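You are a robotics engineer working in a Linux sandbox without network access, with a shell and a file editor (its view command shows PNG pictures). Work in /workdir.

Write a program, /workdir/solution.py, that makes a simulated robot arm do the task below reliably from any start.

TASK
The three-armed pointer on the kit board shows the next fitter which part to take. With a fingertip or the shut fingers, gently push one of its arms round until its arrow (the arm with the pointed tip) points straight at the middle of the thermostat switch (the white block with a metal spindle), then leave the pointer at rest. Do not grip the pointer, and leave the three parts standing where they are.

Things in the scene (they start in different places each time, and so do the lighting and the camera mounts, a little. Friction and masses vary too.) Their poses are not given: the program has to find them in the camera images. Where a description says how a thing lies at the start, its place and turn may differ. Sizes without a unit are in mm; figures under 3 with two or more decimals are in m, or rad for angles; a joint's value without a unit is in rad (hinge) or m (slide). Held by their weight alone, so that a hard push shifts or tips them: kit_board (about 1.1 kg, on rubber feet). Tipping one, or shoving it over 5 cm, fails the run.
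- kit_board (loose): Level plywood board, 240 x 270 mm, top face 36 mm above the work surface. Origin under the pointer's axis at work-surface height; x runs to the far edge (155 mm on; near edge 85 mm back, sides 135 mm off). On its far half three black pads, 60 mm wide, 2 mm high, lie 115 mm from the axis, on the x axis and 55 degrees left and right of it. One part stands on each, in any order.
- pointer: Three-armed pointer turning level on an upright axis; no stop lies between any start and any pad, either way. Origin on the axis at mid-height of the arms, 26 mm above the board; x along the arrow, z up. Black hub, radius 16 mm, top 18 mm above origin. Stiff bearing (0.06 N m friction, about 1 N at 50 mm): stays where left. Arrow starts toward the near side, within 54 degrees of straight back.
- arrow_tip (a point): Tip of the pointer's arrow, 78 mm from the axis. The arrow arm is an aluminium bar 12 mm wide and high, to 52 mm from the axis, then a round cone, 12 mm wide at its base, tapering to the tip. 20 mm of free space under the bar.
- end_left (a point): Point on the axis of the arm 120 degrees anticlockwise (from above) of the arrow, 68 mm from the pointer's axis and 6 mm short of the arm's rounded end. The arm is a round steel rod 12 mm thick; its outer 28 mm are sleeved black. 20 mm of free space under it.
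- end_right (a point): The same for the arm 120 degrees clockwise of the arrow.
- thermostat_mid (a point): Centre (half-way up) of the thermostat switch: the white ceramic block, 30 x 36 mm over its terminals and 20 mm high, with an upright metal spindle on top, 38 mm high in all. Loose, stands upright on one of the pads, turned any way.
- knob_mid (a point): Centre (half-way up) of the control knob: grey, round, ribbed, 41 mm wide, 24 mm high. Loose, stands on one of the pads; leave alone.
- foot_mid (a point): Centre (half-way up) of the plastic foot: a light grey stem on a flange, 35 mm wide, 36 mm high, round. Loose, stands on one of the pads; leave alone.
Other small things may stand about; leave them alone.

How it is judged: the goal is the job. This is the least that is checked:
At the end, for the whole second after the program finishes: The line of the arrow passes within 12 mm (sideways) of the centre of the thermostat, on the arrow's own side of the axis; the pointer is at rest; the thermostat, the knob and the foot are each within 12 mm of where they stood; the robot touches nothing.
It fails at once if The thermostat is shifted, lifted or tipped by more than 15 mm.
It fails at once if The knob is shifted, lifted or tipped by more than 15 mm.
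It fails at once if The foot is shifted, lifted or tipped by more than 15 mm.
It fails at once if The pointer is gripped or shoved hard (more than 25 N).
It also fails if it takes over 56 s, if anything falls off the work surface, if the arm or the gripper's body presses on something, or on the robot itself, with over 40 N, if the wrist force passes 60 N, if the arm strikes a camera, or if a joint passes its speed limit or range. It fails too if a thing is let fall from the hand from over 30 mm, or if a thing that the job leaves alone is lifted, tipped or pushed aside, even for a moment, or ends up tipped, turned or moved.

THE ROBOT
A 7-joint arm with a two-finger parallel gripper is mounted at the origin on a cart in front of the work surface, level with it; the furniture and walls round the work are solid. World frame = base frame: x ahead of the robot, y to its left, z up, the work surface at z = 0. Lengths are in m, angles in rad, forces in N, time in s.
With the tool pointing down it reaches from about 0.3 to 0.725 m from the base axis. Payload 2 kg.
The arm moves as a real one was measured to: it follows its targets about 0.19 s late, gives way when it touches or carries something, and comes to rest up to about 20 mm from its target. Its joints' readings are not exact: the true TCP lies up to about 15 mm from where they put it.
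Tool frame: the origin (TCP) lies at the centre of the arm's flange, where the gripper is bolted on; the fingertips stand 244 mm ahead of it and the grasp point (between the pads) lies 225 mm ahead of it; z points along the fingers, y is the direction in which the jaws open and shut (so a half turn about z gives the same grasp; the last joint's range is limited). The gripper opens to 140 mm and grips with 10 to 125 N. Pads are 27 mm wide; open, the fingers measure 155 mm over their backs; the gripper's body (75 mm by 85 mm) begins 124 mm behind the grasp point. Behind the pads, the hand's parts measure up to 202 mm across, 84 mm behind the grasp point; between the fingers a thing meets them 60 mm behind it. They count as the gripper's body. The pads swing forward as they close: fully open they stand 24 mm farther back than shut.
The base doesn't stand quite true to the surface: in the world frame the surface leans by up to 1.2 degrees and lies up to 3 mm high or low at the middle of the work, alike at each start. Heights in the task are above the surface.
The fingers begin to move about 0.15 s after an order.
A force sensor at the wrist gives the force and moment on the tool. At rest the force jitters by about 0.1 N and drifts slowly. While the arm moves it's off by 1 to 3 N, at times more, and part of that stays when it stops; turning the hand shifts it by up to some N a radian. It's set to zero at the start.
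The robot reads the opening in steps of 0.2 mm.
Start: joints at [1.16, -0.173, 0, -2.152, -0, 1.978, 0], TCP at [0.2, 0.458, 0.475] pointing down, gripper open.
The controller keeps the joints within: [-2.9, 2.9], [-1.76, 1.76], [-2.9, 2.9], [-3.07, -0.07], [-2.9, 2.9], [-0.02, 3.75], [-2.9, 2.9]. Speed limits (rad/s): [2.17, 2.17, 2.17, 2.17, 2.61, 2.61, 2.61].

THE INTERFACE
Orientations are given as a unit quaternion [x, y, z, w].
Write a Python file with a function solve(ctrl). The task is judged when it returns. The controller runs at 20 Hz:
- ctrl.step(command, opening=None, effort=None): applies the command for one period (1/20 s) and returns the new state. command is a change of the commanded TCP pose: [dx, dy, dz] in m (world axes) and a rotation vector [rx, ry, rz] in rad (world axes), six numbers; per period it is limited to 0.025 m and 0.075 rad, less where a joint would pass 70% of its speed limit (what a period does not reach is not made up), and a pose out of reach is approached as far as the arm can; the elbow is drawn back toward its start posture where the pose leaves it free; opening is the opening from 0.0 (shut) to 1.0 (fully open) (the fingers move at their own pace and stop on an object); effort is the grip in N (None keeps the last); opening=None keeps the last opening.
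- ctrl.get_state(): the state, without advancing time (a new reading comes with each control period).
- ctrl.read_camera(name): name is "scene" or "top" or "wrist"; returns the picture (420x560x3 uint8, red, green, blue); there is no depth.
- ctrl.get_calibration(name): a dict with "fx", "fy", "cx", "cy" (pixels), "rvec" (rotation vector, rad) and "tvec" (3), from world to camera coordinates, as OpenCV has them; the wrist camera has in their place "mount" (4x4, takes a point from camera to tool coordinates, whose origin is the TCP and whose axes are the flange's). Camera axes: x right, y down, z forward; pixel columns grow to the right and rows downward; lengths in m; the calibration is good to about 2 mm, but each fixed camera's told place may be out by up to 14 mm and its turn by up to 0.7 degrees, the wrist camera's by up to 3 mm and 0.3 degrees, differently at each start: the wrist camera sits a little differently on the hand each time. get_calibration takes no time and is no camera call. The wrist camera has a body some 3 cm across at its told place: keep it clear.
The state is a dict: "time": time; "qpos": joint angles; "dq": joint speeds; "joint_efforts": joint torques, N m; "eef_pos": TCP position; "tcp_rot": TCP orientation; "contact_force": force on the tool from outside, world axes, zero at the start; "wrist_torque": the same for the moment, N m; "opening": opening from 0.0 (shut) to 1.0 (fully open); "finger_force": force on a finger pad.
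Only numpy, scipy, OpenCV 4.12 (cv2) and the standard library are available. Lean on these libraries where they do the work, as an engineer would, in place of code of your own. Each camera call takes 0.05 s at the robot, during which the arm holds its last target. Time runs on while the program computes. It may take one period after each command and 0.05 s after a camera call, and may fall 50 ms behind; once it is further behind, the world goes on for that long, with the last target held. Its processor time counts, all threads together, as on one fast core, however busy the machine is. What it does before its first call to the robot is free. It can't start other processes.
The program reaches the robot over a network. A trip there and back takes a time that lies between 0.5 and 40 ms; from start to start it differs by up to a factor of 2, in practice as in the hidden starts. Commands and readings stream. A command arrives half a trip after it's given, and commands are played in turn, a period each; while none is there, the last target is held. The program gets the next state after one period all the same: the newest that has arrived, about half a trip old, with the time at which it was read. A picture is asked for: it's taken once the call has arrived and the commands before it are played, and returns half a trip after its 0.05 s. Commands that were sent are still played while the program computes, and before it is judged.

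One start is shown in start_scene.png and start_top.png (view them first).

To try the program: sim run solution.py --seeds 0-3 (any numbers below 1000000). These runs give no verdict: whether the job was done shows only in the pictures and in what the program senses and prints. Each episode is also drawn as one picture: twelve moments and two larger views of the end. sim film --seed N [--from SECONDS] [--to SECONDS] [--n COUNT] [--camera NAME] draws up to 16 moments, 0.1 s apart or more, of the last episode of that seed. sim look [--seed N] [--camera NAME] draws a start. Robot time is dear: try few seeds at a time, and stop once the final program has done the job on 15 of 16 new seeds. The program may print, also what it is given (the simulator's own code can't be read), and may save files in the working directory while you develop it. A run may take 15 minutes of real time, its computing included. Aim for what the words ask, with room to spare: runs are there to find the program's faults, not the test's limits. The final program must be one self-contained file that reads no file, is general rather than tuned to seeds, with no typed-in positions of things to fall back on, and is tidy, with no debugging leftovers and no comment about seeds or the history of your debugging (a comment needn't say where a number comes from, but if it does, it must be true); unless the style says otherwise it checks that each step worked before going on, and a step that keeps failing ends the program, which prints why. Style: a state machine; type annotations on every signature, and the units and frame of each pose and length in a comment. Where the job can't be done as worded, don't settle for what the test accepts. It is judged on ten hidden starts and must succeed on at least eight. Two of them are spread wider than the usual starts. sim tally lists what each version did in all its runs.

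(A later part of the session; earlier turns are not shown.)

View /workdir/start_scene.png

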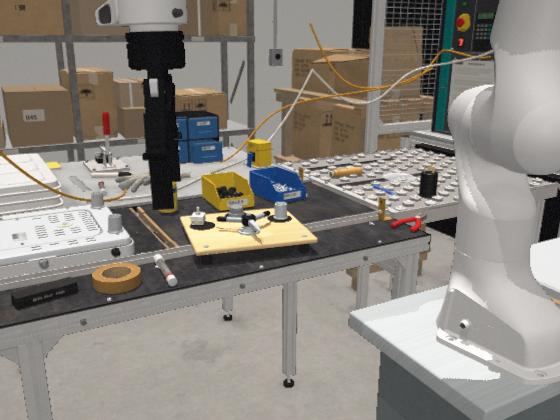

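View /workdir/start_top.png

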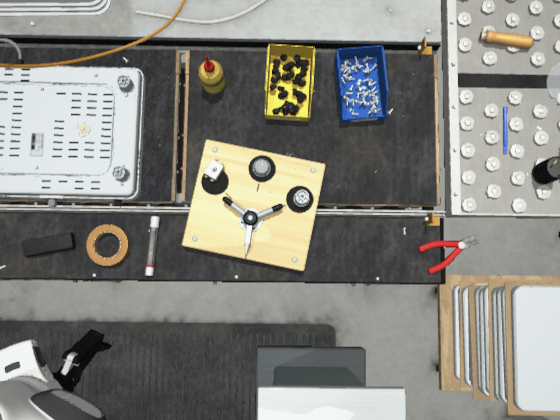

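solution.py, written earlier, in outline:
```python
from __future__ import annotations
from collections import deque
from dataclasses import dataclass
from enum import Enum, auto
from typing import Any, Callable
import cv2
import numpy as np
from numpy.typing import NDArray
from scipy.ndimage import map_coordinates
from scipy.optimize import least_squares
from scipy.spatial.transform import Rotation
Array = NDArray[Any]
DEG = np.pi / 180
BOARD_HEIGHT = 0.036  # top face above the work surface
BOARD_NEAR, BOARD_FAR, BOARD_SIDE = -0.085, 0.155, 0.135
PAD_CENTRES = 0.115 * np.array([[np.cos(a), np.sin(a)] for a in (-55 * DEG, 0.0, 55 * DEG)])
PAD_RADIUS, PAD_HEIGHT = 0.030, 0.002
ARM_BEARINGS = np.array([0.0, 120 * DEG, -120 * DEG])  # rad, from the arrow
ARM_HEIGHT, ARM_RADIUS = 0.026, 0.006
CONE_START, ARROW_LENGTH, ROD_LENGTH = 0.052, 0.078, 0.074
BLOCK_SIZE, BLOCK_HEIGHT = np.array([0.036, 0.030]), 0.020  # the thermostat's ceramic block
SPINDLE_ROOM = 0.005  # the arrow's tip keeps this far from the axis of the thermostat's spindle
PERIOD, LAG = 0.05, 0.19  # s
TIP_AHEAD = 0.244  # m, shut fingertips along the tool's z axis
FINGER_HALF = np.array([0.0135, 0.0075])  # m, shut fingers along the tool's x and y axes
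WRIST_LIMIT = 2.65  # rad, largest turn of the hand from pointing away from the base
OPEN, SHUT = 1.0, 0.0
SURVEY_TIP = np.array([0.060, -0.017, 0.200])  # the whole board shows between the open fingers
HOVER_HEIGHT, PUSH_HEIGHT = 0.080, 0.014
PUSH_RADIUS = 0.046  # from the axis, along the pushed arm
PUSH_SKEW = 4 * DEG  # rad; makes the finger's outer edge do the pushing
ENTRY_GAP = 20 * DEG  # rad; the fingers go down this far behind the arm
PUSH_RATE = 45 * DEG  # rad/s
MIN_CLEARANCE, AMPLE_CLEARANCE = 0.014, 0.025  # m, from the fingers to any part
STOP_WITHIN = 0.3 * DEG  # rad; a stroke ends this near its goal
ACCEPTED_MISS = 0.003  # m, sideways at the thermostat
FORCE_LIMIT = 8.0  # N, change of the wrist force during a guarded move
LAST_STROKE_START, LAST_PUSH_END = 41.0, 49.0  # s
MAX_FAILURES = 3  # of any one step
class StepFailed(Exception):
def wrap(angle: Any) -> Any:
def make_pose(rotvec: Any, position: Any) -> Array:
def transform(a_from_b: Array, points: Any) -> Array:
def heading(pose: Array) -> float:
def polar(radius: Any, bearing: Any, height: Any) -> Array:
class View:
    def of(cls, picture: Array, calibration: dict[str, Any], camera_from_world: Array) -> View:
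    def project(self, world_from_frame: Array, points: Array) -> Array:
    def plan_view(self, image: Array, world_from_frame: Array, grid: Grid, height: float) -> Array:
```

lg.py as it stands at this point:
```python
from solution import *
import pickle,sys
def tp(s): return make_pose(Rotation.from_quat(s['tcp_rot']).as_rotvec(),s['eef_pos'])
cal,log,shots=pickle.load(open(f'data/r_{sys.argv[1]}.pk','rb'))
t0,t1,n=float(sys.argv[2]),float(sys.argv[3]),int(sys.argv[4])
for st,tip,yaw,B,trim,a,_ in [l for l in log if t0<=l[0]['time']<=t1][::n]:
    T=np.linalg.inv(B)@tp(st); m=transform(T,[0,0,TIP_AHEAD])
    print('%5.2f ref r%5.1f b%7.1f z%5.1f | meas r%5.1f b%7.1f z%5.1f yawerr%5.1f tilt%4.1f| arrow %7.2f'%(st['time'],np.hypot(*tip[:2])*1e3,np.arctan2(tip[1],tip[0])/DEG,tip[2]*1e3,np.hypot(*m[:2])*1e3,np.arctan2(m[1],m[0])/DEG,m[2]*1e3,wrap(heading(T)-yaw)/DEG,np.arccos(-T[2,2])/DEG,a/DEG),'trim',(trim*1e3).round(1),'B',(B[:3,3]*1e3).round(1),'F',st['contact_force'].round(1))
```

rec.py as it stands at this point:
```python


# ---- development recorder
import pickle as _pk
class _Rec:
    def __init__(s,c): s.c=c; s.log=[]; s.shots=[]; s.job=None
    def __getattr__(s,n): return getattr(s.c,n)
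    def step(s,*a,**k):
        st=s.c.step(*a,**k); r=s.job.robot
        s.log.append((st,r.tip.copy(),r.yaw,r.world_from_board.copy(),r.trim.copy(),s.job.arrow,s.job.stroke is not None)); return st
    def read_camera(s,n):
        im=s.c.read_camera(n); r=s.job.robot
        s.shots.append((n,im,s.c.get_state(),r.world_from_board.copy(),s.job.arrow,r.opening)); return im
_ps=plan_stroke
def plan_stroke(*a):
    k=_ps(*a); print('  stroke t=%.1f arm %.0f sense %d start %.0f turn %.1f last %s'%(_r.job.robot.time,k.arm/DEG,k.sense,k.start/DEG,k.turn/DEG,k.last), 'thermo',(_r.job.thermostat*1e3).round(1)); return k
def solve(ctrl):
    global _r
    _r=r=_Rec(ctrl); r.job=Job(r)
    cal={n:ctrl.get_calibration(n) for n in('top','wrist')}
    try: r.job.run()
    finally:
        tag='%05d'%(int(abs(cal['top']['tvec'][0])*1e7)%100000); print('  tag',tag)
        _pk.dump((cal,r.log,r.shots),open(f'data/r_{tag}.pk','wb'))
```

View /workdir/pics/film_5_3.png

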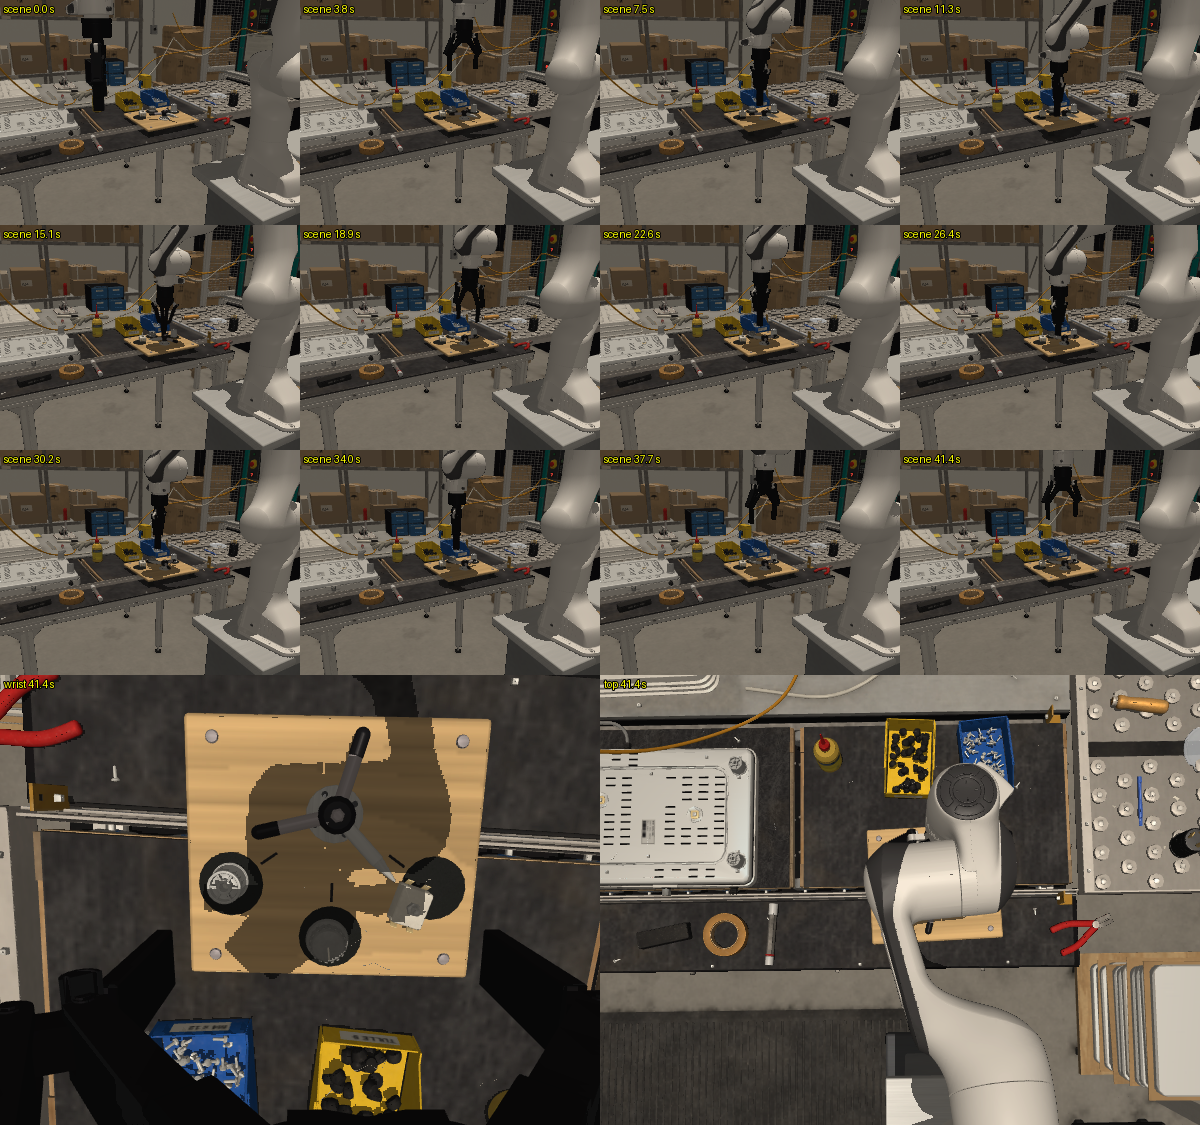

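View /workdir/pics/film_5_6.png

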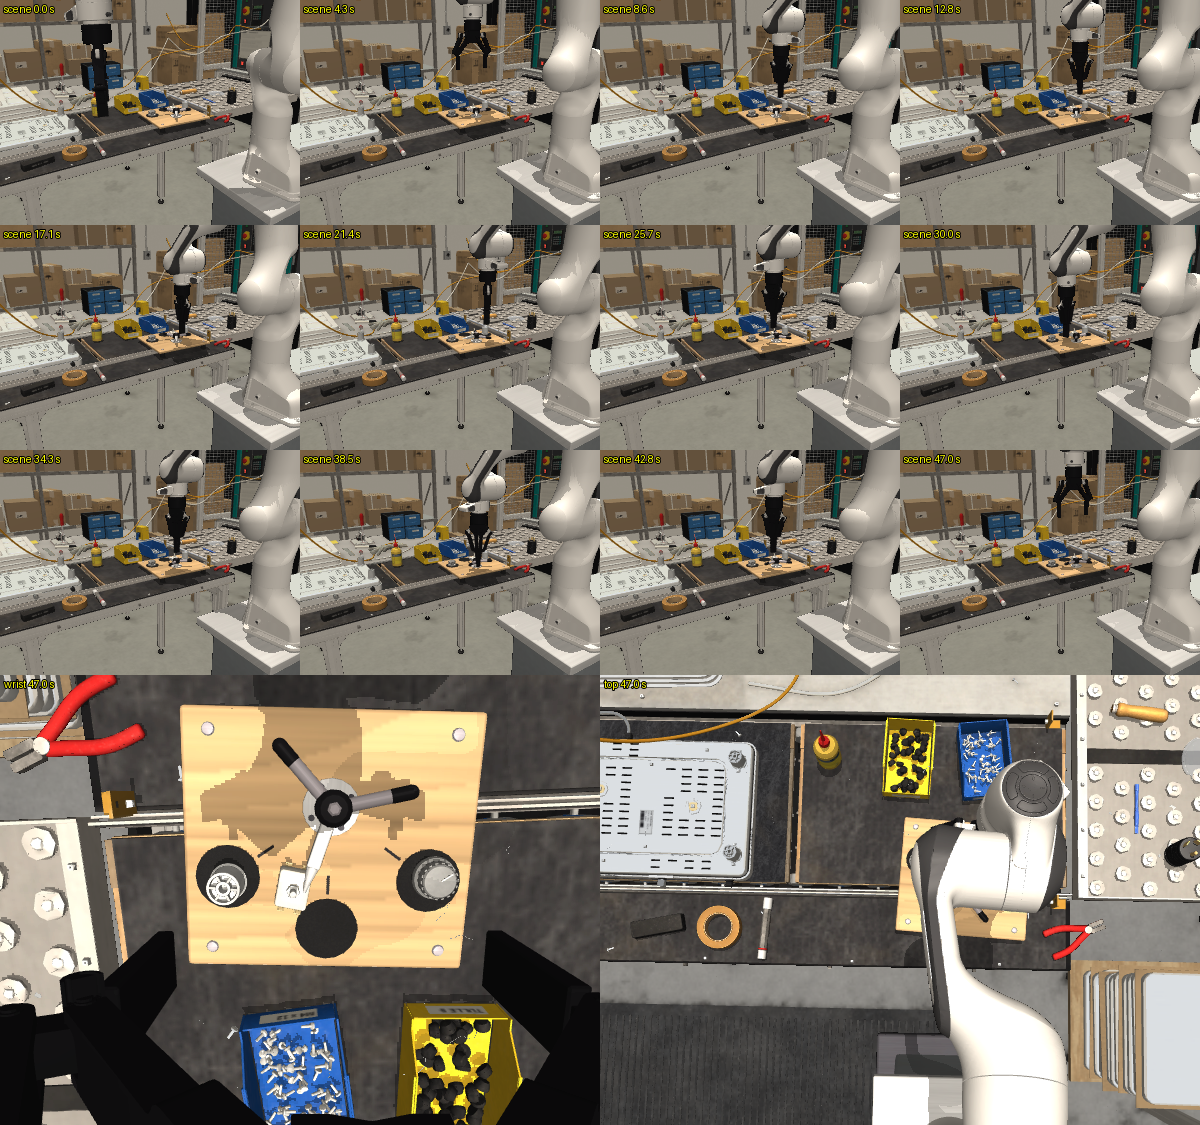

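```bash
cd /workdir; cat > fr.py <<'E'
from solution import *
import pickle,sys
def tp(s): return make_pose(Rotation.from_quat(s['tcp_rot']).as_rotvec(),s['eef_pos'])
cal,log,shots=pickle.load(open(f'data/r_{sys.argv[1]}.pk','rb'))
t0,t1=float(sys.argv[2]),float(sys.argv[3]); cx,cy=float(sys.argv[4]),float(sys.argv[5]); o=[]
for i,(n,im,st,B,a,op) in enumerate(shots):
    if n=='wrist' and (t0<=st['time']<=t1 or op==1):
        v=View.of(im,cal['wrist'],np.linalg.inv(tp(st)@cal['wrist']['mount']))
        try: B,a=track(v,B,shots[min(i+1,len(shots)-1)][4],(16,6,3))
        except StepFailed: pass
        p=v.plan_view(v.grey,B,Grid((cx-.04,cy-.04),(cx+.04,cy+.04),.00025),.02).astype('u1')
        cv2.drawMarker(p,(160,160),0); cv2.putText(p,'%.1f'%st['time'],(5,20),0,.6,255,2);o.append(p)
o=o[:24]; o+=[o[0]*0]*(-len(o)%6)
cv2.imwrite('m.png',np.vstack([np.hstack(o[i:i+6]) for i in range(0,len(o),6)]))
E
python3 fr.py 29062 16 20.5 .0749 -.0259; python3 lg.py 29062 16 20 4
cat > idf.py <<'E'
from solution import *
import pickle
DH=[(0,.333,0),(0,0,-1),(0,.316,1),(.0825,0,1),(-.0825,.384,-1),(0,0,1),(.088,0,1)]
def fk(q):
    T=np.eye(4);Z=[];P=[]
    for (a,d,al),t in zip(DH,q):
        T=T@make_pose([al*np.pi/2,0,0],[a,0,0])@make_pose([0,0,t],[0,0,d]);Z.append(T[:3,2]);P.append(T[:3,3])
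    T=T@make_pose([0,0,0],[0,0,.107]);Z=np.array(Z)
    return T,np.vstack([np.cross(Z,T[:3,3]-np.array(P)).T,Z.T])
if __name__=='__main__':
  for tag in('89848','29062'):
    cal,log,shots=pickle.load(open(f'data/r_{tag}.pk','rb'))
    print(fk(log[50][0]['qpos'])[0][:3,3],log[50][0]['eef_pos'])
    t=[];qc=[];q=[];dq=[]
    for st,tip,yaw,B,trim,a,_ in log[100:]:
        R=B[:3,:3]@Rotation.from_euler('xz',[np.pi,yaw]).as_matrix();p=transform(B,tip)+trim-TIP_AHEAD*R[:,2]
        x=st['qpos'].copy()
        for _ in range(3):
            T,J=fk(x); x+=np.linalg.pinv(J)@np.r_[p-T[:3,3],Rotation.from_matrix(R@T[:3,:3].T).as_rotvec()]
        t.append(st['time']);qc.append(x);q.append(st['qpos']);dq.append(st['dq'])
    t,qc,q,dq=map(np.array,(t,qc,q,dq))
    for A in(qc,q): A[:,0]+=A[:,2]
    for j in (0,1,3,4,5,6):
        def sim(p):
            d,T,f,b=p;tt=np.arange(t[0],t[-1],.01);u=np.interp(tt-d,t,qc[:,j]);x=q[0,j];o=[]
            for k in u:
                e=k-x+b; x+=.01/T*(e-min(max(e,-f),f));o.append(x)
            return np.interp(t,tt,o)-q[:,j]
        r=least_squares(sim,[.05,.1,.004,0],x_scale=[.05,.05,.003,.003],loss='soft_l1',f_scale=.001);print(j+1,r.x.round(4),'rms',r.fun.std().round(4))
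E
python3 idf.py
```

View /workdir/m.png

```text
16.03 ref r 47.9 b  -55.3 z 14.0 | meas r 47.8 b  -55.0 z  9.3 yawerr  1.2 tilt 0.9| arrow  148.44 trim [3.9 1.3 4.7] B [535.7 -27.2  45.5] F [-0.2 -2.8  0.2]
16.23 ref r 47.9 b  -55.3 z 14.0 | meas r 48.2 b  -54.5 z 10.4 yawerr  1.2 tilt 0.8| arrow  148.44 trim [3.7 1.2 6.8] B [535.7 -27.2  45.5] F [-0.4 -3.   0.5]
16.43 ref r 47.9 b  -55.3 z 14.0 | meas r 48.9 b  -53.4 z 12.5 yawerr  1.2 tilt 0.6| arrow  148.44 trim [3.2 1.2 8.2] B [535.7 -27.2  45.5] F [-0.2 -2.9  0.2]
16.63 ref r 47.9 b  -64.3 z 14.0 | meas r 49.7 b  -52.9 z 14.3 yawerr  8.7 tilt 0.5| arrow  148.44 trim [2.1 1.2 8.5] B [535.7 -27.2  45.5] F [ 0.1 -3.3 -0.1]
16.90 ref r 47.9 b  -73.3 z 14.0 | meas r 51.0 b  -56.8 z 15.3 yawerr 10.5 tilt 0.6| arrow -211.68 trim [-0.3  0.7  7.9] B [536.4 -25.4  45.5] F [-0.1 -2.6  0.7]
17.17 ref r 47.9 b  -82.3 z 14.0 | meas r 48.7 b  -68.8 z 15.4 yawerr 10.2 tilt 1.1| arrow -211.61 trim [-2.7  0.2  7.3] B [534.5 -25.2  44.7] F [-1.1 -2.5  0.1]
17.43 ref r 47.9 b  -91.3 z 14.0 | meas r 47.7 b  -79.7 z 15.0 yawerr 10.1 tilt 1.2| arrow -211.41 trim [-5.   0.1  6.7] B [534.  -26.3  45. ] F [ 0.4 -1.5 -0.2]
17.70 ref r 47.9 b -100.3 z 14.0 | meas r 47.9 b  -92.3 z 14.9 yawerr  9.8 tilt 1.0| arrow -219.77 trim [-6.8  0.3  6.1] B [535.1 -26.7  45.2] F [ 0.5 -1.9 -0.8]
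17.97 ref r 47.9 b -109.3 z 14.0 | meas r 48.7 b -102.3 z 15.2 yawerr  9.9 tilt 1.0| arrow -230.37 trim [-7.4  0.6  5.6] B [535.2 -26.5  45.2] F [ 0.  -2.5  0.3]
18.23 ref r 47.9 b -118.3 z 14.0 | meas r 50.0 b -111.0 z 15.2 yawerr  9.8 tilt 0.9| arrow -240.06 trim [-7.6  1.5  5. ] B [535.2 -26.9  45.4] F [ 0.4 -2.3  0.2]
18.50 ref r 47.9 b -124.0 z 14.0 | meas r 51.2 b -118.3 z 15.2 yawerr  6.9 tilt 0.9| arrow -248.05 trim [-7.8  3.3  4.4] B [535.5 -27.3  45.5] F [-0.4 -2.4  1.2]
18.77 ref r 47.9 b -126.7 z 14.0 | meas r 52.2 b -125.8 z 14.7 yawerr  3.8 tilt 1.1| arrow -254.98 trim [-6.7  4.9  4. ] B [534.5 -26.9  45.3] F [-0.7 -2.6  0.4]
19.03 ref r 47.7 b -121.3 z 14.0 | meas r 52.1 b -130.1 z 14.5 yawerr -4.4 tilt 1.2| arrow -262.06 trim [-4.7  5.8  3.8] B [534.8 -26.6  45.6] F [-2.1 -3.2  1. ]
19.23 ref r 47.9 b -115.9 z 14.0 | meas r 51.7 b -130.1 z 14.5 yawerr -6.4 tilt 1.1| arrow -262.06 trim [-2.3  5.5  3.7] B [534.8 -26.6  45.6] F [-1.6 -3.8 -0.6]
19.43 ref r 47.9 b -115.9 z 23.2 | meas r 51.2 b -129.5 z 14.8 yawerr -2.2 tilt 1.0| arrow -262.06 trim [0.1 3.5 3.6] B [534.8 -26.6  45.6] F [-1.4 -4.1 -1. ]
19.63 ref r 47.9 b -115.9 z 44.1 | meas r 47.4 b -123.0 z 19.5 yawerr -1.3 tilt 0.4| arrow -262.06 trim [2.5 1.4 5.1] B [534.8 -26.6  45.6] F [-1.9 -2.  -0.3]
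19.83 ref r 47.9 b -115.9 z 66.2 | meas r 44.3 b -114.8 z 36.2 yawerr -1.1 tilt 0.2| arrow -262.06 trim [ 3.1 -0.1  7.5] B [534.8 -26.6  45.6] F [-1.6 -2.5 -0.8]
[0.56847335 0.02530068 0.47718656] [0.56847256 0.02530082 0.47722055]
1 [0.1567 0.0592 0.0028 0.0009] rms 0.0027
2 [0.195  0.0447 0.0106 0.0079] rms 0.0111
4 [ 0.1316  0.1154  0.013  -0.0015] rms 0.0114
5 [-1.1739  1.6759  0.0093  0.0031] rms 0.0026
6 [0.1509 0.0877 0.0232 0.009 ] rms 0.005
7 [ 0.1219  0.1074  0.0207 -0.0037] rms 0.0047
[ 0.54854866 -0.0129352   0.4786481 ] [ 0.54854794 -0.01293521  0.47868209]
1 [0.1164 0.105  0.0021 0.0007] rms 0.003
2 [0.2134 0.0266 0.0148 0.0109] rms 0.0092
4 [ 0.0708  0.2316  0.0127 -0.0034] rms 0.0101
5 [0.0381 0.4759 0.0102 0.0012] rms 0.0054
6 [0.2067 0.0096 0.0252 0.0044] rms 0.006
7 [ 0.1128  0.1093  0.0215 -0.0044] rms 0.0051
/workdir/idf.py:27: RuntimeWarning: overflow encountered in scalar add
  e=k-x+b; x+=.01/T*(e-min(max(e,-f),f));o.append(x)
/workdir/idf.py:27: RuntimeWarning: overflow encountered in scalar multiply
  e=k-x+b; x+=.01/T*(e-min(max(e,-f),f));o.append(x)
```

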